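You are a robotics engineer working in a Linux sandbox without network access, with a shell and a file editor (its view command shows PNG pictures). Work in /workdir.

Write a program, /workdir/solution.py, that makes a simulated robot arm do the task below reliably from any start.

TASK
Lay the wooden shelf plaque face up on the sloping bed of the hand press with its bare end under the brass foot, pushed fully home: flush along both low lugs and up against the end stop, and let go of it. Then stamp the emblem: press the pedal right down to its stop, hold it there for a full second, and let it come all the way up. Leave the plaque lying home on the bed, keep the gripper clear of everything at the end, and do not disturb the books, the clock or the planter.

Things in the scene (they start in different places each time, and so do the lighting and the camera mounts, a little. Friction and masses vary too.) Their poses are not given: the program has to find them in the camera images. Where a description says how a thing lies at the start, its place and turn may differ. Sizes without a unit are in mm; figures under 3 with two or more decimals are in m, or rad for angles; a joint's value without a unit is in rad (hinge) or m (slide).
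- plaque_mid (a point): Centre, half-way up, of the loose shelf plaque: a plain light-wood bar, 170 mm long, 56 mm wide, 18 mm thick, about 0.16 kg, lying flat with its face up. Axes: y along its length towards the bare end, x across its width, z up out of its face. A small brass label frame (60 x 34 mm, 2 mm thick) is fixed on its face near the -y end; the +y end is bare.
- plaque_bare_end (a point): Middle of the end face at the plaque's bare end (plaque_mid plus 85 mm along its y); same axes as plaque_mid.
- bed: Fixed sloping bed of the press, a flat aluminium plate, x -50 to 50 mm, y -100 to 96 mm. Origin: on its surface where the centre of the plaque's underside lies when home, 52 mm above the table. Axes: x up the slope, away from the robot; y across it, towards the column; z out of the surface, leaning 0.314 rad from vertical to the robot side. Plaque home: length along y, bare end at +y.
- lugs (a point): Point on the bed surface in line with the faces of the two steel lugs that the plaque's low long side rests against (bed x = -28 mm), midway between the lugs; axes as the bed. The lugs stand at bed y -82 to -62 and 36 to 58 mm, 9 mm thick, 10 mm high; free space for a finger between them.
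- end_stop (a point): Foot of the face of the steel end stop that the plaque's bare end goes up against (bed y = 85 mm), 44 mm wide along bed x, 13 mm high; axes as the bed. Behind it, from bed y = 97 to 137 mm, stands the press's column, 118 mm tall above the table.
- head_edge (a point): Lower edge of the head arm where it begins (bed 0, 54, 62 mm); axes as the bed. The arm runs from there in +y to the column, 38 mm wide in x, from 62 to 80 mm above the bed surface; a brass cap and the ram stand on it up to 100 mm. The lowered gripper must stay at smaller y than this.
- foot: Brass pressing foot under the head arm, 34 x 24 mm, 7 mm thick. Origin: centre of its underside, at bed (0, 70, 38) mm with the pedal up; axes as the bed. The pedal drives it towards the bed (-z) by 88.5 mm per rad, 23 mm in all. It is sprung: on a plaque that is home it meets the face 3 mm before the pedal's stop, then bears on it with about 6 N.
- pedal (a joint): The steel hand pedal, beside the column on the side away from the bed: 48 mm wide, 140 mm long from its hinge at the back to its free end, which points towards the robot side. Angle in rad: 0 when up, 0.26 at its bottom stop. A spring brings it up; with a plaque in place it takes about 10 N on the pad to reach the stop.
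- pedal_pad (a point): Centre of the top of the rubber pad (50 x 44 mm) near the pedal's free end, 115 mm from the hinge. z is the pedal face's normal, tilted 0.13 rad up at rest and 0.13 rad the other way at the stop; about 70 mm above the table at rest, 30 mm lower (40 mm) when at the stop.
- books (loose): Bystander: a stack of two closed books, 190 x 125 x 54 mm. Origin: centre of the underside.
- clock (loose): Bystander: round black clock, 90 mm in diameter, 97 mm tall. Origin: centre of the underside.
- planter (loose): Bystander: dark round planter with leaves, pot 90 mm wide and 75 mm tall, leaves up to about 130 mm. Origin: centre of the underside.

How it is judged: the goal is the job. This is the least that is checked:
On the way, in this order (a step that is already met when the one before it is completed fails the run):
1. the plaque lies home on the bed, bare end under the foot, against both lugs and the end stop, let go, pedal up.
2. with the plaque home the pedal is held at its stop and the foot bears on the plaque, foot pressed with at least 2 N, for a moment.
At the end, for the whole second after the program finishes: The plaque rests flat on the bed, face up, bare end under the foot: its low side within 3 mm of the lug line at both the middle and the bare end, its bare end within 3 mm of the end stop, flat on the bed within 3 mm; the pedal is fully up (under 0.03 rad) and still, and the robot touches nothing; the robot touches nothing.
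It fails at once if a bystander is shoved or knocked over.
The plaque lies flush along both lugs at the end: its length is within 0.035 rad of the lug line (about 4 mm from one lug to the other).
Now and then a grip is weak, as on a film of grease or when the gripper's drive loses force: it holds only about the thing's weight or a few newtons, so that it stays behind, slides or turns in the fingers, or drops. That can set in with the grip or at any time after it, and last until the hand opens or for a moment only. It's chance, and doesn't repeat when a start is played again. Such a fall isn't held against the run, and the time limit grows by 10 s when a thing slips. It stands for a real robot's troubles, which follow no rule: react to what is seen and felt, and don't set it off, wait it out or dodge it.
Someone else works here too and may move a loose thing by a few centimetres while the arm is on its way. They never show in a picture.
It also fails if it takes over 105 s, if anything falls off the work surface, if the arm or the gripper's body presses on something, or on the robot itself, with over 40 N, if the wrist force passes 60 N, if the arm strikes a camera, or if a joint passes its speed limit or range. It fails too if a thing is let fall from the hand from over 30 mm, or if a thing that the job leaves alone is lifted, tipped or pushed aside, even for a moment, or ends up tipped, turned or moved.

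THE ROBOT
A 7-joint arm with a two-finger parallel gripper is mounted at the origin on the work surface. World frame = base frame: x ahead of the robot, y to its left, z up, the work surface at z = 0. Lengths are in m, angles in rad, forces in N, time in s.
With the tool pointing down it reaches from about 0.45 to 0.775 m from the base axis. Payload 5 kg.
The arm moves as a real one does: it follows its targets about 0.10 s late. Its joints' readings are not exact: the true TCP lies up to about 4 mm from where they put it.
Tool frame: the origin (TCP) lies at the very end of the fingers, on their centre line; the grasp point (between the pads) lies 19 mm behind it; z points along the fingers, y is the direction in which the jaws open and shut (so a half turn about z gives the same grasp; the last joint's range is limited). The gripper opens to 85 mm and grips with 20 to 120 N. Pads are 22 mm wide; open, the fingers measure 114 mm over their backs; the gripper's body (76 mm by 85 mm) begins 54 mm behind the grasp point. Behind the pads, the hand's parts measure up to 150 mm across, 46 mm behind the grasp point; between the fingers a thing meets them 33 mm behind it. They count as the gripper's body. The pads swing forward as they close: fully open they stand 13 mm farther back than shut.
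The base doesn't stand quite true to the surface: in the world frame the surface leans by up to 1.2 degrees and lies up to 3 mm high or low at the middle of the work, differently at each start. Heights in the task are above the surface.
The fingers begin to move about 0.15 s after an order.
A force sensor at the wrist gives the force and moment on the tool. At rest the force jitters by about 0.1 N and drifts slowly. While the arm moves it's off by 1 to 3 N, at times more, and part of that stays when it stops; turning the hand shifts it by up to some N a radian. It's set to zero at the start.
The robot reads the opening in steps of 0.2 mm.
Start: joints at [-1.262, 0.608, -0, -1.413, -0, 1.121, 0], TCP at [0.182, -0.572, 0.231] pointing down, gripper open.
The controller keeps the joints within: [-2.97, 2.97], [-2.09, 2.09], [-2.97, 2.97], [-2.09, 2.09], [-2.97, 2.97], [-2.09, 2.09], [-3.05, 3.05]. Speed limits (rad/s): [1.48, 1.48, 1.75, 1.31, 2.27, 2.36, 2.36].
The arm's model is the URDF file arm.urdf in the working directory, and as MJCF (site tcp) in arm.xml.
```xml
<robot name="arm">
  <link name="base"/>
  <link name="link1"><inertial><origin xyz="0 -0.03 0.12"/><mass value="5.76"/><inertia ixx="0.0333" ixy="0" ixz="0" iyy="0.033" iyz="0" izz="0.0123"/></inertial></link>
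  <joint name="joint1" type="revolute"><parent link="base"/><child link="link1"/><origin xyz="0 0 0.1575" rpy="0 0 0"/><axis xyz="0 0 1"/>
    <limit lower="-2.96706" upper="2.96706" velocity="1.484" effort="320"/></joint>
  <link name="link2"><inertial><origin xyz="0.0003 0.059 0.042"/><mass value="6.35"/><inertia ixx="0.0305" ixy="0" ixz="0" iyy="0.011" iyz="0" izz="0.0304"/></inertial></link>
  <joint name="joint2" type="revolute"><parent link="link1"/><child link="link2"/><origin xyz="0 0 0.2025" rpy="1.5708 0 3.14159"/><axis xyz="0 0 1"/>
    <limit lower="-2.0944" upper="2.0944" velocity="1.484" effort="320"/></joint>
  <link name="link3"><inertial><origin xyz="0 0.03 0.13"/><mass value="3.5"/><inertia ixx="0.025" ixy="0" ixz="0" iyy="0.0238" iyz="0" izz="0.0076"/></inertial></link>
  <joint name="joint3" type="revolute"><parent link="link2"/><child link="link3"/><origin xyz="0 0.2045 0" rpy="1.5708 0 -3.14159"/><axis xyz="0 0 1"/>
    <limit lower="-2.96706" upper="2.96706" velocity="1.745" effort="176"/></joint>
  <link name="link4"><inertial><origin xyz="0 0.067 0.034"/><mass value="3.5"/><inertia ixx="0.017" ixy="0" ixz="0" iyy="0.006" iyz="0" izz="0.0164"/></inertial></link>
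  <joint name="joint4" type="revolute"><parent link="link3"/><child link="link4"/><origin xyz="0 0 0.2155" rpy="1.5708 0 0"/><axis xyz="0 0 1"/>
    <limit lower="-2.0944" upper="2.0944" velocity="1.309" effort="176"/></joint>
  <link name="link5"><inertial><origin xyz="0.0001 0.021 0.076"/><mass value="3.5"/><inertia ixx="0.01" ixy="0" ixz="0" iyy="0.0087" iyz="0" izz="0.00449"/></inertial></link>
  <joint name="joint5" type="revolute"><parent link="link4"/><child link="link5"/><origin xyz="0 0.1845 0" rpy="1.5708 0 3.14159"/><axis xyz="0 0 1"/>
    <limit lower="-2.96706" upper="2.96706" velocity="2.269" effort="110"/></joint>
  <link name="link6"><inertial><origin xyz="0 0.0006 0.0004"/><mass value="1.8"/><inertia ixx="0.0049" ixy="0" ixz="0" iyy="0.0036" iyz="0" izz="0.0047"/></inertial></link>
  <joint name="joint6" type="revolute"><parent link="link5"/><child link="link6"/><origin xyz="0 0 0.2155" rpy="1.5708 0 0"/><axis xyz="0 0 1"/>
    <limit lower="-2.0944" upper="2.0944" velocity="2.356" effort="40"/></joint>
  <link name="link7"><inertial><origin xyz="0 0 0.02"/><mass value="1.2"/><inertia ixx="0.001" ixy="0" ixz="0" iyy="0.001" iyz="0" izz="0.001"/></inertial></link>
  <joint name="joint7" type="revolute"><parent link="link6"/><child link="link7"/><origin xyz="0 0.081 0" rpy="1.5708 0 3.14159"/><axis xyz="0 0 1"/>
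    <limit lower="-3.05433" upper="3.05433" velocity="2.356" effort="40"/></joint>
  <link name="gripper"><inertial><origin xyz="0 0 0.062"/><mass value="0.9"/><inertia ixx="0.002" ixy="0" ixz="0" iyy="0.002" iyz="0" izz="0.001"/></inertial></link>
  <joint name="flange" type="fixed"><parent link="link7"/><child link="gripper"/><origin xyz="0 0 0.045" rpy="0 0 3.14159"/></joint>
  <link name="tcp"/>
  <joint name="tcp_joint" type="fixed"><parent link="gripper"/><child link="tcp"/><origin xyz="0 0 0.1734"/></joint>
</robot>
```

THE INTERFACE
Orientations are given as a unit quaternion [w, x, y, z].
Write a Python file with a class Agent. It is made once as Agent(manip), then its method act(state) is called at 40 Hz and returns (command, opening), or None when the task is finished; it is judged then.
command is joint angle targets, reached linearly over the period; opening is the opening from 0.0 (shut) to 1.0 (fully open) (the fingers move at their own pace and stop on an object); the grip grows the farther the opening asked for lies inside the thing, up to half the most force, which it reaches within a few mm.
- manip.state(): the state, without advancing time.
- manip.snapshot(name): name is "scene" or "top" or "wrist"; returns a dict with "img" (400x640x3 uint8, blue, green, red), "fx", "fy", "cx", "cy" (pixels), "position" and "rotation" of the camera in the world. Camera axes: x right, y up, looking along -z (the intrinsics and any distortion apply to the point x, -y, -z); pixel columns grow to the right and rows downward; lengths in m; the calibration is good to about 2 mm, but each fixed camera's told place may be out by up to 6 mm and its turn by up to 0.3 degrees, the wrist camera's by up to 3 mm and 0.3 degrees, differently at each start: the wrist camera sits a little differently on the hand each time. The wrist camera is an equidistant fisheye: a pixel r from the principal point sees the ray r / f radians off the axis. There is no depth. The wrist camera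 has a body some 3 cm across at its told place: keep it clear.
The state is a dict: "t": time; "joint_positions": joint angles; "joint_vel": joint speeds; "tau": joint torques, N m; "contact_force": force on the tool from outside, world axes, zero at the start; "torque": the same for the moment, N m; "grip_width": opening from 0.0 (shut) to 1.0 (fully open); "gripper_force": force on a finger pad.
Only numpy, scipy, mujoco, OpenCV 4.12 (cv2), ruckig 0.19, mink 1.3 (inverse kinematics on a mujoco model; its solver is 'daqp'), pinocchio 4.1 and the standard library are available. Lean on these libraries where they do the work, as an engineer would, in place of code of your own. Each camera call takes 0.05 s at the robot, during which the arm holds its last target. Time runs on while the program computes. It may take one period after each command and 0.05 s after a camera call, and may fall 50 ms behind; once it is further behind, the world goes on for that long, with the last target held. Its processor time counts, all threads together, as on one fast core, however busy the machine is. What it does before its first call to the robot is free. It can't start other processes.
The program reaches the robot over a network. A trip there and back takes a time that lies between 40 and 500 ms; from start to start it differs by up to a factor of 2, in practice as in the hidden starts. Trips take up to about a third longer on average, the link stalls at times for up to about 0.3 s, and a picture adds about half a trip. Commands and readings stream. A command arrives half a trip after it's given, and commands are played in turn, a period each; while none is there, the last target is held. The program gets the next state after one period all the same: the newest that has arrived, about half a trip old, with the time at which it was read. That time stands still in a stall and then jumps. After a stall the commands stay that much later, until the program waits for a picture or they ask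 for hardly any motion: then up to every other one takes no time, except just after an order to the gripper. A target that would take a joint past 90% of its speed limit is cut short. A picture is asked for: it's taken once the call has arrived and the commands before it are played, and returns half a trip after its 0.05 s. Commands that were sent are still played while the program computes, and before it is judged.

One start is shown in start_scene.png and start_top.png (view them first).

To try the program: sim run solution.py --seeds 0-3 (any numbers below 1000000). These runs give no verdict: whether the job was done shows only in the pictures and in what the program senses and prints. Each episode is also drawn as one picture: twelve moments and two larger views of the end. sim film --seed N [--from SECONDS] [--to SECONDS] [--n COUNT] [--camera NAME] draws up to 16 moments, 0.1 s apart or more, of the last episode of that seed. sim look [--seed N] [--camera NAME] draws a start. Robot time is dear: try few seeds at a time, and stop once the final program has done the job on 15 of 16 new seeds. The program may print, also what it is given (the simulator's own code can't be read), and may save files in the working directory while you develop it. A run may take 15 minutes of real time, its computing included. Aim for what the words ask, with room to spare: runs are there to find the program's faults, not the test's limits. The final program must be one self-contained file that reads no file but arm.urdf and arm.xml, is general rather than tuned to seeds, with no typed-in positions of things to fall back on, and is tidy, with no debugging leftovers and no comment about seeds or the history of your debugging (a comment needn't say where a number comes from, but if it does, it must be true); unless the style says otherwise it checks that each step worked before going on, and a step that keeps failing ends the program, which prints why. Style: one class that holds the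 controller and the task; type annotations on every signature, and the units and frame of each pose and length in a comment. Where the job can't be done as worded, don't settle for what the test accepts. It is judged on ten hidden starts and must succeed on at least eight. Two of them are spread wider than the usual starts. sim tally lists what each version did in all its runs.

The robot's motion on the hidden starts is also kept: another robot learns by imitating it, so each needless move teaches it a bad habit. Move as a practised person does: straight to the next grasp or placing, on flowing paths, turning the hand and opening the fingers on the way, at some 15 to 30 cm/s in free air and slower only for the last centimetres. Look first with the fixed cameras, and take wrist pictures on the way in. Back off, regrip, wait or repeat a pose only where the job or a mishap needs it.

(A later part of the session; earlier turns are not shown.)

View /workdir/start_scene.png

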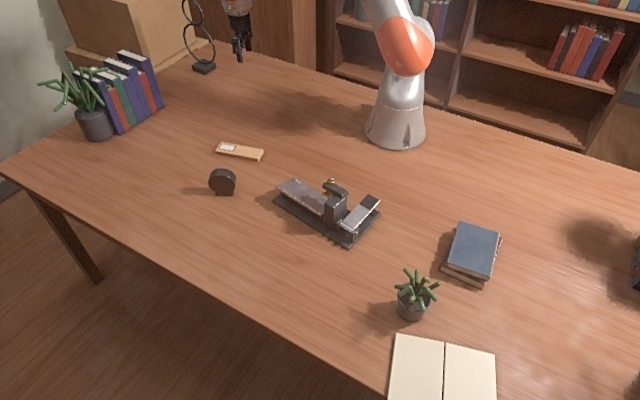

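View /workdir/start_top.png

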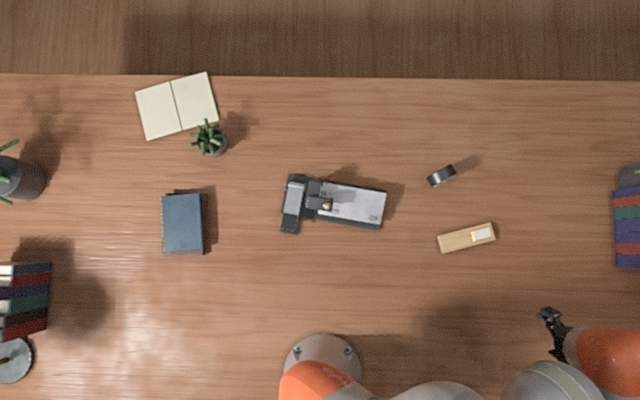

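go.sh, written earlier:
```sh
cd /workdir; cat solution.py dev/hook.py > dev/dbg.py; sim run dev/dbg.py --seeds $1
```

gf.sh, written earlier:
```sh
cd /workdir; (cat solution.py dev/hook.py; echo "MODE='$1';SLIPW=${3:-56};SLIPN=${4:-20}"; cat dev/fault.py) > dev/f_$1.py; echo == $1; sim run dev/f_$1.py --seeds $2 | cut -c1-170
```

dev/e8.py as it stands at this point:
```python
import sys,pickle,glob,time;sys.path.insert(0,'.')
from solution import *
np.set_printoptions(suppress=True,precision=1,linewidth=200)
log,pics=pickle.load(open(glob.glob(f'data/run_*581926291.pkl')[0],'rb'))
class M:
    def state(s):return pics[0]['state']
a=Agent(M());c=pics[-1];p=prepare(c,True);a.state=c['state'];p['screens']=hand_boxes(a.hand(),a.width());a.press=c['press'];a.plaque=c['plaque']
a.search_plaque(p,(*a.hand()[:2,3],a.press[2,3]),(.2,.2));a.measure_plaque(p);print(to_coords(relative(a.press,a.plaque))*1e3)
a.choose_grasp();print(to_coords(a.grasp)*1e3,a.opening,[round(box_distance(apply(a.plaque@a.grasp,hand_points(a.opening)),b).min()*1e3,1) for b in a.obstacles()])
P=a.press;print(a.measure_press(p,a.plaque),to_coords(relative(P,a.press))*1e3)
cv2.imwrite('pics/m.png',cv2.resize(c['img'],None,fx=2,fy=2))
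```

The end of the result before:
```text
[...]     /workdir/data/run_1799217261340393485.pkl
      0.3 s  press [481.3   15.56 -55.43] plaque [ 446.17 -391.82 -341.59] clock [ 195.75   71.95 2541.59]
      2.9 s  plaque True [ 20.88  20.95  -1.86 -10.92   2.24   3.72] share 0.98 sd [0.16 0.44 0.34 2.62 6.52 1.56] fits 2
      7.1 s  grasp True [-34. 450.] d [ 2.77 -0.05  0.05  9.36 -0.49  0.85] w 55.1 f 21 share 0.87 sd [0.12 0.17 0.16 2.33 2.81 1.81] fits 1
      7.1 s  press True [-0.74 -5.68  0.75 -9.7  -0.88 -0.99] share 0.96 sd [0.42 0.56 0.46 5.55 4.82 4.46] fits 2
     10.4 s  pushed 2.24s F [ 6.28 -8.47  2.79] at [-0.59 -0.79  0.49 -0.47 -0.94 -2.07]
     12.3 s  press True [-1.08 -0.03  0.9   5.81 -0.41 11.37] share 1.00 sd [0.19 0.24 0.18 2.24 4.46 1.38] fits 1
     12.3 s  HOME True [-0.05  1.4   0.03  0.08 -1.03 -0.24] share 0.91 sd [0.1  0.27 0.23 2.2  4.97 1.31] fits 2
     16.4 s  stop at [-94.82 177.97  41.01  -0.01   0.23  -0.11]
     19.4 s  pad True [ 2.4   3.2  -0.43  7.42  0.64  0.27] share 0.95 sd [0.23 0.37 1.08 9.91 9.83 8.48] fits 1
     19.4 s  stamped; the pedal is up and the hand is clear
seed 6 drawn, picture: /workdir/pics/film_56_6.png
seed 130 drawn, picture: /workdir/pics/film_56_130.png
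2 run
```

```bash
cd /workdir; sed -i 's/581926291/470014277/; /^a.search_plaque/,/^P=a.press/d' dev/e8.py; cat >> dev/e8.py <<'E'
a.search_plaque(p,(*a.hand()[:2,3],a.press[2,3]),(.2,.2));print(a.measure_fallen_plaque(p),to_coords(relative(a.press,a.plaque))*1e3)
for fn in sorted(glob.glob('data/run_*')):
    log,pics=pickle.load(open(fn,'rb'));c=pics[-1]
    if c['tag']!='hold_down':continue
    p=prepare(c,True);a.state=c['state'];scr=hand_boxes(a.hand(),a.width());rest=c['press']@PAD_IN_PRESS;row=[]
    for E in (outline(PAD,0),outline((.025,.105,-.024,.024),-.002),outline((-.025,.105,-.023,.023),-.001)):
        E=E[E[:,0,0]<.1]
        T,sh,_=fit_edges(p,E,rest,(.003,.003,.004,.01,.01,.01),scr,(8,5,3,2));row.append(f'{relative(rest,T)[:3,3]*1e3} {sh:.2f}')
    print(*row)
E
python dev/e8.py
```

View /workdir/pics/m.png

```text
True [ -80.2  -51.3    6.5   13.5 -300.9  -92. ]
[-0.   1.4  1.9] 1.00 [ 1.8  3.2 -1.6] 1.00 [-0.1  1.8  3.6] 0.99
[ 1.6  2.2 -2.6] 1.00 [ 2.9  3.5 -4.6] 1.00 [1.5 0.7 1.4] 1.00
[-2.5 -1.2 10. ] 0.76 [ 3.5  3.7 -5.5] 1.00 [-2.1  1.1  0.3] 0.89
[ 1.1  0.1 -4.6] 0.84 [ 2.3  4.  -6.5] 1.00 [ 0.9  0.9 -0.4] 0.95
[ 3.4  3.4 -2.2] 1.00 [ 4.9  4.7 -4.5] 1.00 [3.5 3.3 0.6] 0.96
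[ 1.5  2.7 -1.3] 0.98 [ 3.4  4.4 -4.8] 1.00 [1.4 1.9 1.1] 0.95
[-0.1  0.5  2.6] 0.93 [ 2.   3.9 -1.5] 1.00 [-0.1  1.2  4.4] 0.96
[ 1.   1.  -1.2] 0.95 [ 3.1  5.3 -5.6] 1.00 [1.2 2.  0.4] 0.99
[ 1.1  1.3 -1.9] 0.93 [ 3.4  5.4 -6.5] 1.00 [ 1.1  2.3 -0.5] 0.97
[1.8 2.6 1. ] 0.98 [ 3.6  5.1 -2.4] 1.00 [1.7 2.7 3.3] 1.00
[1.6 0.7 1. ] 0.83 [ 4.8  5.4 -6.2] 1.00 [ 1.9  2.4 -0.2] 0.95
[ 0.8 -0.3  1.5] 0.93 [ 2.8  3.3 -2.4] 1.00 [0.8 0.4 3.8] 0.97
[ 1.6  2.5 -1. ] 1.00 [ 3.4  4.  -4.4] 1.00 [1.5 2.6 0.8] 0.96
[0.7 1.9 0.2] 1.00 [ 2.7  3.7 -3.6] 1.00 [0.7 0.9 2.5] 1.00
[ 1.7  2.8 -2.9] 1.00 [ 3.4  4.2 -5.9] 1.00 [ 1.6  2.7 -0.4] 0.99
[ 0.9  3.9 -3.1] 0.93 [ 2.2  5.6 -5.3] 1.00 [0.9 2.6 0.8] 0.89
[ 1.1  0.1 -0.4] 0.93 [ 3.7  4.9 -6.1] 1.00 [ 1.2  1.5 -0. ] 0.99
[ 1.   0.7 -3.5] 0.90 [ 3.4  5.3 -9. ] 1.00 [ 1.2  2.1 -2.8] 0.94
[-0.7 -0.   5.4] 0.80 [ 4.3  4.4 -7.2] 1.00 [-0.3  1.5 -1.5] 0.90
[2.  0.6 2.2] 1.00 [ 5.2  4.5 -4.9] 1.00 [-1.5  2.3  0.7] 0.89
[ 2.6  3.1 -2.7] 1.00 [ 4.2  4.5 -5.1] 1.00 [-1.4  2.4  0.7] 0.85
[ 1.6  2.7 -1.5] 1.00 [ 3.5  4.4 -5.2] 1.00 [1.5 1.6 0.8] 0.96
[ 2.   1.3 -2. ] 0.95 [ 3.8  4.9 -5.3] 1.00 [2.  1.9 0.6] 0.97
[-0.1  1.5 -0.2] 1.00 [ 1.8  3.4 -3.7] 1.00 [0.1 1.9 1.7] 0.95
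[ 1.6  1.7 -5. ] 0.95 [ 3.1  3.8 -7.9] 1.00 [ 1.6  1.  -1.8] 0.87
[ 1.1  2.5 -0.8] 1.00 [ 3.   4.1 -4.4] 1.00 [1.1 1.5 1.2] 0.99
[ 1.6  3.1 -3.8] 1.00 [ 2.9  4.2 -5.9] 1.00 [ 1.5  2.9 -0.5] 1.00
[-2.4 -2.4 15.2] 0.81 [ 5.2  3.5 -4.2] 1.00 [-1.6  2.7  0.8] 0.85
[ 2.4  3.3 -0.6] 1.00 [ 4.2  5.3 -3.6] 1.00 [-2.9  3.   2.1] 0.89
[-0.  -2.5  9.6] 0.76 [ 5.4  5.9 -3.4] 1.00 [0.3 3.4 2.1] 0.86
[-0.2  1.5 -1.3] 1.00 [ 1.4  3.3 -4.3] 1.00 [-0.3  0.4  1.5] 1.00
```

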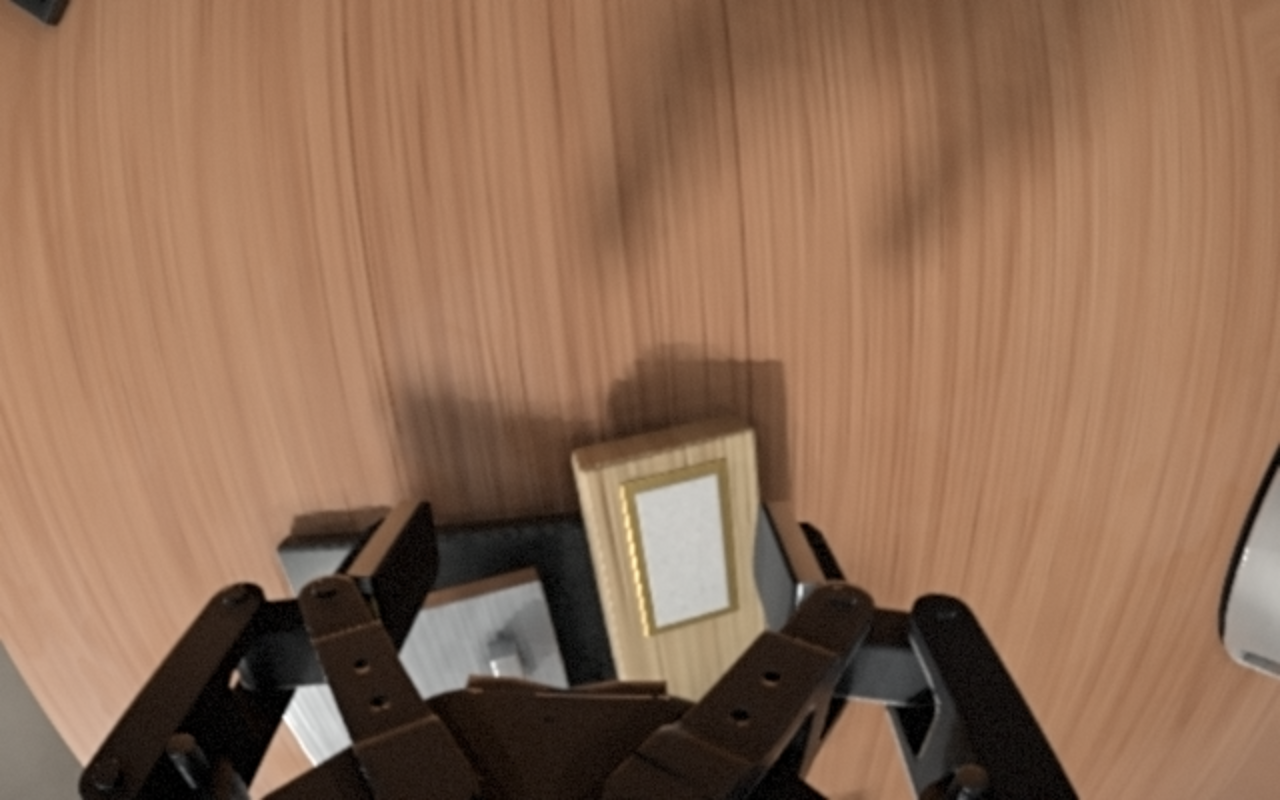

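```bash
cd /workdir && wc -l solution.py && sed -n 1,520p solution.py
```

```bash
cd /workdir && sed -n 520,1100p solution.py
```

```bash
cd /workdir && cat dev/go.sh dev/gf.sh dev/ed.py dev/hook.py; ls dev
```

```text
1109 solution.py
"""Lay the plaque home on the bed of the hand press, then stamp it with the pedal.

Units are m, rad, N and s; image quantities are in pixels. A pose is a 4x4 matrix,
and "A in B" maps coordinates of frame A to frame B.

Frames:
  world   the robot's base frame.
  press   on the table below the bed's origin: y towards the column, z up.
  bed     as in the task: x up the slope, y towards the end stop, z out of the surface.
  plaque  centre of the plaque's underside: y towards the bare end, z out of the face.
          The plaque is home when this frame coincides with the bed's.
  hand    at the TCP: x along the jaws' travel, y away from the wrist camera, z back
          up the fingers. In an upright grasp its axes are the plaque's.
"""
from __future__ import annotations

from collections.abc import Callable, Generator, Iterable, Sequence
from itertools import product
from typing import Any

import cv2
import mink
import mujoco
import numpy as np
import ruckig
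from scipy.spatial.transform import Rotation

Array = np.ndarray
Picture = dict[str, Any]
Box = tuple[Array, Sequence[float], Sequence[float]]  # pose in world; low, high corner in it (m)
Patch = tuple[Sequence[float], Sequence[float]]  # x0, x1, y0, y1 (m); weights of the colour maps
Leg = tuple[Array, float, float]  # hand in world; speed (m/s); share overlapping the leg before
Step = Generator[None, None, Any]  # yields once per control period

cv2.setNumThreads(1)


# ---------------------------------------------------------------- geometry

def pose(xyz: Sequence[float] = (0, 0, 0), yaw: float = 0.0, pitch: float = 0.0,
         roll: float = 0.0) -> Array:
    """Pose from a place (m) and turns about z, then y, then x (rad)."""
    return from_coords(np.array([*xyz, yaw, pitch, roll], float))


def from_coords(coords: Array) -> Array:
    """Poses from rows of x, y, z (m), yaw, pitch, roll (rad)."""
    out = np.broadcast_to(np.eye(4), coords.shape[:-1] + (4, 4)).copy()
    out[..., :3, :3] = Rotation.from_euler("ZYX", coords[..., 3:]).as_matrix()
    out[..., :3, 3] = coords[..., :3]
    return out


def to_coords(frame: Array) -> Array:
    """x, y, z (m), yaw, pitch, roll (rad) of a pose."""
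    return np.r_[frame[:3, 3], Rotation.from_matrix(frame[:3, :3]).as_euler("ZYX")]


def relative(base: Array, frame: Array) -> Array:
    """Pose of `frame` in `base`, both being given in the same frame."""
    return np.linalg.solve(base, frame)


def apply(frame: Array, points: Array | Sequence[float]) -> Array:
    """Map points (m) out of a frame; a stack of poses gives a stack of results."""
    turned = np.asarray(points) @ np.swapaxes(frame[..., :3, :3], -1, -2)
    return turned + (frame[:3, 3] if frame.ndim == 2 else frame[:, None, :3, 3])


def outline(rect: Sequence[float], z: float, frame: Array = np.eye(4),
            spacing: float = 0.003) -> Array:
    """Samples on the rectangle x0, x1, y0, y1 at height z (m, in `frame`).

    Each sample is a point and a second one 1 mm on along the edge.
    """
    x0, x1, y0, y1 = rect
    corners = np.array([[x0, y0, z], [x1, y0, z], [x1, y1, z], [x0, y1, z]])
    samples = []
    for start, end in zip(corners, np.roll(corners, -1, axis=0)):
        length = np.linalg.norm(end - start)
        along = (end - start) / length
        points = start + np.arange(0.002, length - 0.0015, spacing)[:, None] * along
        samples.append(np.stack([points, points + 0.001 * along], axis=1))
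    return apply(frame, np.concatenate(samples))


def box_distance(points: Array, box: Box) -> Array:
    """Signed distance (m) of world points from a box."""
    frame, low, high = box
    local = apply(np.linalg.inv(frame), points)
    excess = np.maximum(low - local, local - high)
    return np.linalg.norm(np.maximum(excess, 0), axis=-1) + np.minimum(excess.max(-1), 0)


# ---------------------------------------------------------------- models of the things

BED_IN_PRESS = pose((0, 0, 0.052), pitch=-0.314)
PAD_IN_PRESS = pose((-0.093, 0.175, 0.071), pitch=0.13)  # pedal up; measured in pictures
PAD_TRAVEL = 0.030  # m, down to the stop
TOOL_IN_HAND = np.array([[0, -1, 0, 0], [-1, 0, 0, 0], [0, 0, -1, 0], [0, 0, 0, 1.0]])

# Rectangles x0, x1, y0, y1 (m). The card and the base plate were measured in pictures.
FACE = (-0.028, 0.028, -0.085, 0.085)  # plaque frame
CARD = (-0.013, 0.013, -0.074, -0.022)  # plaque frame: the white card in the label frame
BED = (-0.050, 0.050, -0.100, 0.096)  # bed frame
PAD = (-0.025, 0.025, -0.022, 0.022)  # pad frame
BASE = (-0.066, 0.062, -0.104, 0.212)  # press frame
BASE_WING = (-0.125, 0.062, 0.148, 0.212)  # press frame: base plate under the pedal
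WIDTH, THICKNESS = 0.056, 0.018  # m, plaque

# The face's rounded edge shows a little inside its true size, and moves with the light;
# the card's edge is sharp, so it is sampled more densely.
PLAQUE_EDGES = np.concatenate([outline(FACE - 0.0002 * np.sign(FACE), 0.0175),
                               outline(CARD, 0.0206, spacing=0.002)])  # plaque frame
BED_EDGES = outline(BED, 0.0, BED_IN_PRESS)  # press frame
PRESS_EDGES = np.concatenate([BED_EDGES, outline(BASE, 0.008)])  # press frame
PLAQUE_POINTS = np.array(list(product(FACE[:2], np.linspace(*FACE[2:], 9), (0, THICKNESS))))

# Templates, painted in order; the weights are for wood colour, grey, brightness and black.
PLAQUE_LOOK = [((-0.042, 0.042, -0.099, 0.099), (-1, 0, -1, 0)),
               (FACE, (1, -0.3, 1, 0)), (CARD, (0, 2, 1, 0))]
PRESS_LOOK = [((-0.086, 0.082, -0.124, 0.232), (0, -1, 0, 0)),
              ((-0.145, 0.082, 0.128, 0.232), (0, -1, 0, 0)),
              (BASE, (0, 1, 0, 0)), (BASE_WING, (0, 1, 0, 0))]
CLOCK_LOOK = [((-0.060, 0.060, -0.035, 0.035), (0, 0, 0, -0.7)),
              ((-0.045, 0.045, -0.020, 0.020), (0, 0, 0, 1))]


def press_boxes(press: Array) -> list[Box]:
    """Bed, lugs, foot, head, column and pedal of a press at the given pose in world."""
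    bed = press @ BED_IN_PRESS
    return [(bed, (-0.050, -0.100, -0.030), (0.050, 0.096, 0.0)),
            (bed, (-0.037, -0.082, 0.0), (-0.028, -0.062, 0.010)),
            (bed, (-0.037, 0.036, 0.0), (-0.028, 0.058, 0.010)),
            (bed, (-0.017, 0.057, 0.037), (0.017, 0.083, 0.062)),
            (bed, (-0.020, 0.054, 0.062), (0.020, 0.137, 0.081)),
            (bed, (-0.013, 0.057, 0.080), (0.013, 0.083, 0.101)),
            (press, (-0.035, 0.097, 0.0), (0.045, 0.137, 0.118)),
            (press, (-0.120, 0.150, 0.0), (0.035, 0.200, 0.072))]


def base_boxes(press: Array) -> list[Box]:
    """The base plate of a press at the given pose in world."""
    return [(press, (x0, y0, 0.0), (x1, y1, 0.008)) for x0, x1, y0, y1 in (BASE, BASE_WING)]


def clock_boxes(clock: Array) -> list[Box]:
    """Boxes that cover the round body of a clock at the given pose in world."""
    return [(clock, (-half, -0.019, 0.0), (half, 0.019, top))
            for half, top in ((0.045, 0.072), (0.040, 0.086), (0.029, 0.098))]


def plaque_box(plaque: Array, margin: float) -> Box:
    """The plaque at the given pose in world, widened by `margin` (m)."""
    x, y = FACE[1] + margin, FACE[3] + margin
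    return plaque, (-x, -y, 0.0), (x, y, THICKNESS)


def hand_boxes(hand: Array, opening: float) -> list[Box]:
    """What the hand (pose in world, opening in m) hides from a camera."""
    half = opening / 2
    boxes = [(hand, (-0.045, -0.036, 0.100), (0.045, 0.040, 0.200))]
    knuckle = np.arctan2(half - 0.005, 0.057 - 0.013 * (opening / 0.085) ** 2.5)  # rad, outwards
    for side in (hand, hand @ np.diag([-1.0, 1, 1, 1])):
        boxes += [(side, (half + 0.0005, -0.012, 0.004), (half + 0.018, 0.012, 0.050)),
                  (side, (half + 0.004, -0.016, 0.040), (0.080, 0.016, 0.110)),
                  (side @ pose((0.013, 0, 0.103), pitch=-knuckle),
                   (-0.008, -0.021, -0.066), (0.008, 0.021, 0.008))]
    return boxes


def hand_points(opening: float) -> Array:
    """Points on the fingers, body, wrist and camera (m, hand frame) for an opening in m."""
    half = opening / 2
    tip = 0.013 * (opening / 0.085) ** 2.5  # the pads swing back as they open
    finger = [(half, 0.011, tip), (half + 0.0145, 0.011, tip), (half + 0.0145, 0.012, tip + 0.018),
              (half + 0.0145, 0.014, tip + 0.034), (half + 0.027, 0.014, tip + 0.043),
              (half + 0.0325, 0.014, tip + 0.052), (0.070, 0.014, 0.088), (0.070, 0.014, 0.110)]
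    points = [(sx * x, sy * y, z) for x, y, z in finger for sx in (-1, 1) for sy in (-1, 0, 1)]
    for radius, z in ((0.040, 0.073), (0.042, 0.100), (0.042, 0.130), (0.045, 0.160),
                      (0.055, 0.190), (0.065, 0.240)):
        points += [(radius * np.cos(a), radius * np.sin(a), z) for a in np.arange(8) * np.pi / 4]
    points += list(product((-0.027, 0.004), (-0.091, -0.059), (0.126, 0.158)))
    return np.array(points)


# ---------------------------------------------------------------- vision

def project(picture: Picture, points: Array) -> Array:
    """Pixels of world points (m)."""
    ray = (points - picture["position"]) @ picture["axes"]
    if picture["fisheye"]:
        radius = np.hypot(ray[..., 0], ray[..., 1]) + 1e-12
        scale = np.arctan2(radius, ray[..., 2]) / radius
    else:
        scale = 1 / ray[..., 2]
    focal, centre = (picture["fx"], picture["fy"]), (picture["cx"], picture["cy"])
    return ray[..., :2] * scale[..., None] * focal + centre


def visible(picture: Picture, points: Array, screens: Iterable[Box]) -> Array:
    """Which world points (m) lie inside the picture and behind none of the boxes."""
    pixels = project(picture, points)
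    seen = ((pixels > 3) & (pixels < np.array(picture["img"].shape[1::-1]) - 4)).all(-1)
    for frame, low, high in screens:
        to_box = np.linalg.inv(frame)
        eye = apply(to_box, picture["position"])
        ray = apply(to_box, points) - eye + 1e-12
        a, b = (low - eye) / ray, (high - eye) / ray
        enter, leave = np.minimum(a, b).max(-1), np.maximum(a, b).min(-1)
        seen &= ~((enter < leave) & (enter < 0.99) & (leave > 0))
    return seen


def sample(image: Array, pixels: Array) -> Array:
    """Interpolated values of an image at a 2-D array of pixels."""
    return cv2.remap(image, pixels.astype(np.float32), None, cv2.INTER_LINEAR,
                     borderMode=cv2.BORDER_REPLICATE)


def prepare(shot: Picture, fisheye: bool) -> Picture:
    """Add the camera's axes and the feature images to a snapshot.

    The log of red over green hardly changes in shadow. Scaled to 1 on the table,
    it is about 0.6 on the plaque and near 0 on metal and paper.
    """
    image = shot["img"].astype(np.float32)
    _, green, red = cv2.split(cv2.log(cv2.GaussianBlur(image, (0, 0), 0.8) + 8))
    redness = red - green
    coarse = redness[::4, ::4]
    redness /= np.median(coarse[coarse > 0.15])
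    grey = np.clip((0.42 - redness) / 0.2, 0, 1)
    wood = np.clip((0.92 - redness) / 0.2, 0, 1) - grey
    bright = np.clip(green - np.median(green[::4, ::4]), -0.5, 0.5)
    black = np.clip((0.7 - redness) / 0.2, 0, 1) * np.clip(-bright / 0.2, 0, 1)
    axes = Rotation.from_quat(shot["rotation"], scalar_first=True).as_matrix() * (1, -1, -1)
    return {**shot, "position": np.asarray(shot["position"]), "axes": axes, "fisheye": fisheye,
            "maps": cv2.merge([wood, grey, bright, black]),
            "colour": cv2.cvtColor(image, cv2.COLOR_BGR2YCrCb) * np.float32([1, 2.1, 2.6])}


def match(picture: Picture, look: list[Patch], around: Array, height: float,
          span: Sequence[float], yaws: Array, cell: float,
          screens: Iterable[Box] = ()) -> tuple[Array, float]:
    """Best pose in world, and its score up to 1, of a template in a rectified picture.

    The template lies `height` above the xy plane of `around` (pose in world) and is
    tried within `span` along x and y, on a grid of `cell` (all m), at the given yaws.
    """
    rim = int(max(np.hypot(np.abs(r[:2]).max(), np.abs(r[2:]).max()) for r, _ in look) / cell) + 1
    xs, ys = (np.arange(-round(s / cell) - rim, round(s / cell) + rim + 1) * cell for s in span)
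    grid = apply(around, np.stack(np.meshgrid(xs, ys, [height], indexing="ij"), -1)[:, :, 0])
    view = sample(picture["maps"], project(picture, grid))
    view[~visible(picture, grid, screens)] = 0
    x, y = np.mgrid[-rim:rim + 1, -rim:rim + 1] * cell
    best, best_score = around, -np.inf
    for yaw in yaws:
        u, v = x * np.cos(yaw) + y * np.sin(yaw), y * np.cos(yaw) - x * np.sin(yaw)
        kernel = np.zeros(u.shape + (4,), np.float32)
        for (x0, x1, y0, y1), weights in look:
            depth = np.minimum.reduce([u - x0, x1 - u, v - y0, y1 - v])
            kernel += np.clip(depth / cell + 0.5, 0, 1)[..., None] * (weights - kernel)
        scores = cv2.matchTemplate(view, kernel, cv2.TM_CCORR) / np.maximum(kernel, 0).sum()
        _, score, _, (j, i) = cv2.minMaxLoc(scores)
        if score > best_score:
            best, best_score = around @ pose((xs[i + rim], ys[j + rim], 0), yaw), score
    return best, best_score


def edge_pixels(picture: Picture, edges: Array) -> tuple[Array, Array]:
    """Pixels and inward unit normals in the image of edge samples given in world."""
    pixels = project(picture, edges)
    along = pixels[..., 1, :] - pixels[..., 0, :]
    normals = along[..., ::-1] * (1, -1) / np.linalg.norm(along, axis=-1, keepdims=True)
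    return pixels[..., 0, :], normals


def best_aligned(picture: Picture, edges: Array, poses: Array, screens: Iterable[Box]) -> Array:
    """Of a stack of poses in world, the one that best lays the model's edges on image edges.

    An image edge with the table on its inner side is a shadow's and does not count.
    The two long sides and the ends weigh the same, however little of each can be seen.
    """
    side = np.round((edges[:, 1, 1] - edges[:, 0, 1]) / 0.001)
    world = apply(poses, edges.reshape(-1, 3)).reshape(len(poses), -1, 2, 3)
    pixels, normals = edge_pixels(picture, world)
    inner, outer = pixels + 2.5 * normals, pixels - 2.5 * normals
    step = sample(picture["colour"], inner) - sample(picture["colour"], outer)
    on_thing = sample(picture["maps"], inner)[..., :2].sum(-1)
    seen = visible(picture, world[:, :, 0], screens)
    strength = np.minimum(np.linalg.norm(step, axis=-1), 45) * on_thing * seen
    scores = sum(strength[:, side == k].sum(1) / (seen[:, side == k].sum(1) + 3)
                 for k in (-1, 0, 1))
    return poses[scores.argmax()]


def fit_edges(picture: Picture, edges: Array, guess: Array, spread: Sequence[float],
              screens: Sequence[Box], reaches: Sequence[float] = (6, 4, 3, 2),
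              grey: bool = False) -> tuple[Array, float, Array]:
    """Refine a pose in world by pulling model edges onto the nearest image edges.

    `spread` is the uncertainty of the guess along (m) and about (rad) its own x, y, z;
    `reaches` are the search distances (pixels) of the passes; `grey` favours edges that
    are grey on the inside. Returns the pose, the share of the visible samples that lie
    on an edge, and the spread that remains.
    """
    def moved(change: Array) -> Array:
        offset = np.eye(4)
        offset[:3, :3], offset[:3, 3] = cv2.Rodrigues(change[3:])[0], change[:3]
        return guess @ offset

    change, prior = np.zeros(6), np.diag(1 / np.square(spread))
    rows = np.arange(len(edges))
    for reach in reaches:
        world = apply(moved(change), edges)
        pixels, normals = edge_pixels(picture, world)
        seen = visible(picture, world[:, 0], screens)
        offsets = np.arange(-reach - 1.5, reach + 1.6, 0.5)
        line = pixels[:, None] + offsets[:, None] * normals[:, None]
        profile = sample(picture["colour"], line)
        contrast, offsets = np.linalg.norm(profile[:, 4:] - profile[:, :-4], axis=2), offsets[2:-2]
        merit = contrast * np.exp(-0.5 * (offsets / reach) ** 2)
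        if grey:
            merit *= 0.25 + sample(picture["maps"], line[:, 4:] + normals[:, None])[..., 1]
        peak = merit[:, 1:-1].argmax(1) + 1
        before, at, after = (contrast[rows, peak + k] for k in (-1, 0, 1))
        vertex = 0.5 * (before - after) / np.minimum(before - 2 * at + after, -1e-6)
        error = -offsets[peak] - 0.5 * np.clip(vertex, -1, 1)
        found = seen & (at > 10)
        nudged = apply(np.array([moved(change + d) for d in 1e-5 * np.eye(6)]), edges[:, 0])
        jacobian = ((project(picture, nudged) - pixels) * normals).sum(-1).T / 1e-5
        for scale in np.maximum(reach / np.arange(2.0, 6.0), 1.5):
            weight = found / (1 + (error / scale) ** 2) ** 2
            information = jacobian.T @ (weight[:, None] * jacobian) + prior
            step = -np.linalg.solve(information, jacobian.T @ (weight * error) + prior @ change)
            change, error = change + step, error + jacobian @ step
    share = (found & (np.abs(error) < 1.5)).sum() / max(seen.sum(), 30)
    return moved(change), float(share), np.sqrt(np.diag(np.linalg.inv(information)))


def shows_card(picture: Picture, plaque: Array, screens: Sequence[Box]) -> bool:
    """Whether the white card is seen where a plaque at this pose in world would have it."""
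    points = apply(plaque, outline(np.add(CARD, (0.006, -0.006, 0.008, -0.008)), 0.020)[:, 0])
    points = points[visible(picture, points, screens)]
    if len(points) < 6:
        return False
    return bool(sample(picture["maps"], project(picture, points)[None])[..., 1].mean() > 0.6)


def fit_plaque(picture: Picture, guess: Array, spread: Sequence[float],
               screens: Sequence[Box]) -> tuple[Array, float]:
    """Plaque in world and its share of matched edges, from a guess good to a few mm.

    The card's edges run close beside the brass frame's, so the outline is first laid
    on as a whole. `spread` is as for `fit_edges`.
    """
    xs, ys = (np.arange(-4, 5) * 0.001 if s > 0.001 else [0.0] for s in spread[:2])
    moves = np.array([(x, y, 0, 0, 0, 0) for x, y in product(xs, ys)])
    guess = best_aligned(picture, PLAQUE_EDGES[::2], guess @ from_coords(moves), screens)
    plaque, share, _ = fit_edges(picture, PLAQUE_EDGES, guess, spread, screens)
    return plaque, share * shows_card(picture, plaque, screens)


# ---------------------------------------------------------------- controller and task

PERIOD = 0.025  # s
FULL_OPENING = 0.085  # m
GRIP_OPENING = 0.0548  # m: a light grip, so that the plaque gives before a force gets high
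RELEASE_OPENING = 0.072  # m
JOINT_SPEEDS = np.array([1.48, 1.48, 1.75, 1.31, 2.27, 2.36, 2.36])  # rad/s
ELBOW_LIMIT = 2.08  # rad
SHOULDER = np.array([0, 0, 0.36])  # m, world
WRIST = (0, 0, 0.2994)  # m, hand frame
SENSOR = (0, 0, 0.195)  # m, hand frame: where the moment is read, judged from contacts
LEAST_REACH = 0.417  # m from shoulder to wrist, with the elbow just short of its limit
FAST, NEAR = 0.28, 0.12  # m/s: in free air, close to things
PEDAL_SPEED = 0.04  # m/s
CLEARANCE = 0.018  # m wanted between what moves and what stands
HOVER = 0.050  # m above the grasp, along plaque z, for the wrist picture
STAGING = (0.002, -0.044, 0.025)  # m, bed frame: the plaque for the picture before it goes in
ENTRY = (0.003, -0.003, 0.0042)  # m, bed frame: the plaque where touch takes over from sight
WORK_AREA = (0.5, 0, 0), (0.35, 0.62)  # m, world: centre and half sizes of what is searched
GOOD_FIT = 0.7  # share of edge samples
ATTEMPTS = 6
TIME_LIMIT = 98.0  # s


class TaskFailed(Exception):
    """A step cannot be done; the message says why."""


class Agent:
    """Runs the task as a generator that moves the hand's target one period at a time."""

    def __init__(self, manip: Any) -> None:
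        self.manip = manip
        self.model = mujoco.MjModel.from_xml_path("arm.xml")
        self.model.jnt_range[3] = -ELBOW_LIMIT, ELBOW_LIMIT
        self.data = mujoco.MjData(self.model)
        self.arm = mink.Configuration(self.model)
        self.limits = [mink.ConfigurationLimit(self.model)]
        # Where the elbow's limit forbids a pose, the hand keeps its place and leans.
        self.tcp_task = mink.FrameTask("tcp", "site", position_cost=1.0, orientation_cost=0.03)
        self.elbow_task = mink.PostureTask(self.model, cost=[0, 0, 0.002, 0, 0, 0, 0])
        self.elbow_task.set_target(np.zeros(7))

        self.state = manip.state()
        self.arm.update(self.state["joint_positions"])
        self.start = self.hand()  # hand in world
        self.target = to_coords(self.start)  # hand in world, as commanded
        self.opening = FULL_OPENING  # m, as commanded
        self.joint_load = 0.0  # last commanded joint speed as a share of its limit

        self.press = np.eye(4)  # press in world
        self.bed_seen = False  # whether the wrist camera has measured it
        self.plaque = np.eye(4)  # plaque in world, when last seen or let go
        self.precise = True  # whether it was measured lying flat and has not slipped since
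        self.clock: Array | None = None  # clock in world, if it stands near the work
        self.grasp = np.eye(4)  # hand in plaque
        self.steps = self.run()

    def act(self, state: dict[str, Any]) -> tuple[Array, float] | None:
        """Advance the task by one period and turn the hand's target into joint targets."""
        self.state = state
        try:
            if state["t"] > TIME_LIMIT:
                raise TaskFailed("out of time")
            next(self.steps)
        except StopIteration:
            return None
        except TaskFailed as failure:
            print(f"Giving up at {state['t']:.1f} s: {failure}.")
            return None
        before = self.arm.q
        self.tcp_task.set_target(mink.SE3.from_matrix(from_coords(self.target) @ TOOL_IN_HAND))
        for _ in range(2):
            self.arm.integrate_inplace(mink.solve_ik(
                self.arm, [self.tcp_task, self.elbow_task], 1.0, "daqp", 1e-9,
                limits=self.limits), 1.0)
        self.joint_load = float((np.abs(self.arm.q - before) / (JOINT_SPEEDS * PERIOD)).max())
        return self.arm.q, self.opening / FULL_OPENING

    def report(self, message: str) -> None:
        print(f"{self.state['t']:5.1f} s  {message}")

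    # ------------------------------------------------------------ the task

    def run(self) -> Step:
        """Handle the plaque until a picture shows it home, then stamp it."""
        self.survey()
        for attempt in range(ATTEMPTS):
            yield from self.inspect(first=attempt == 0)
            if self.is_home():
                yield from self.stamp()
                return
            if (yield from self.pick()) and not (yield from self.place()):
                self.expect_fallen()
        raise TaskFailed("the plaque is still not home after every attempt")

    def survey(self) -> None:
        """Find the press, the plaque and the clock with the top camera."""
        for _ in range(3):
            top = self.snapshot("top")
            press, score = match(top, PRESS_LOOK, pose((0.55, 0, 0)), 0.03, (0.3, 0.45),
                                 np.arange(-1.2, 1.21, 0.15), 0.012)
            if score > 0.5 and self.search_plaque(top, *WORK_AREA):
                break
        else:
            raise TaskFailed("the top camera does not show both the press and the plaque")
        press, _ = match(top, PRESS_LOOK, press, 0.03, (0.012, 0.012),
                         np.arange(-0.12, 0.13, 0.03), 0.004)
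        self.press, _, _ = fit_edges(top, PRESS_EDGES, press, (0.005, 0.005, 1e-4, 1e-4, 1e-4, 0.03),
                                     press_boxes(press), (2, 2))
        known = [(self.press, (-0.14, -0.115, 0), (0.075, 0.23, 0.08)),
                 (np.eye(4), (-0.2, -0.7, 0), (0.2, 0.7, 0.2))]
        way = 0.7 * self.plaque[:3, 3] + 0.3 * self.press[:3, 3]
        clock, score = match(top, CLOCK_LOOK, pose(way), 0.055, (0.22, 0.28),
                             np.arange(0, np.pi, 0.2), 0.006, known)
        self.clock = clock if score > 0.25 else None

    def inspect(self, first: bool) -> Step:
        """Hover over the plaque and measure its pose with the wrist camera."""
        for _ in range(4):
            expected = self.plaque
            if not self.is_home():
                self.choose_grasp()
            yield from self.follow(self.route(self.hover()))
            wrist = yield from self.wrist_picture()
            if self.is_on_press():
                on_bed = relative(self.bed(), expected)
                self.measure_press(wrist, expected)
                self.plaque = expected = self.bed() @ on_bed
            if self.measure_plaque(wrist):
                if first:
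                    self.share_error(self.plaque[:3, 3] - expected[:3, 3])
            elif self.search_plaque(wrist, (*self.target[:2], self.press[2, 3]), (0.2, 0.2)):
                if not (self.measure_plaque(wrist) or self.measure_fallen_plaque(wrist)):
                    continue
            else:
                self.report("the plaque is not in view; drawing back for the top camera")
                yield from self.follow(self.route(self.start))
                if not self.search_plaque(self.snapshot("top"), *WORK_AREA):
                    raise TaskFailed("the plaque is nowhere to be seen lying face up")
                continue
            first = False
            if np.linalg.norm(self.plaque[:3, 3] - expected[:3, 3]) < 0.06:
                return
        raise TaskFailed("the wrist camera gives no good view of the plaque")

    def share_error(self, shift: Array) -> None:
        """Pass on the top camera's error, seen as the plaque's shift (m, world), to the rest.

        A large sideways shift is no error: someone has moved the plaque.
        """
        error = shift if np.linalg.norm(shift[:2]) < 0.013 else shift * (0, 0, 1)
        self.press = pose(error / 2) @ self.press  # farther off, so it shares less
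        if self.clock is not None:
            self.clock = pose(error) @ self.clock

    def pick(self) -> Step:
```

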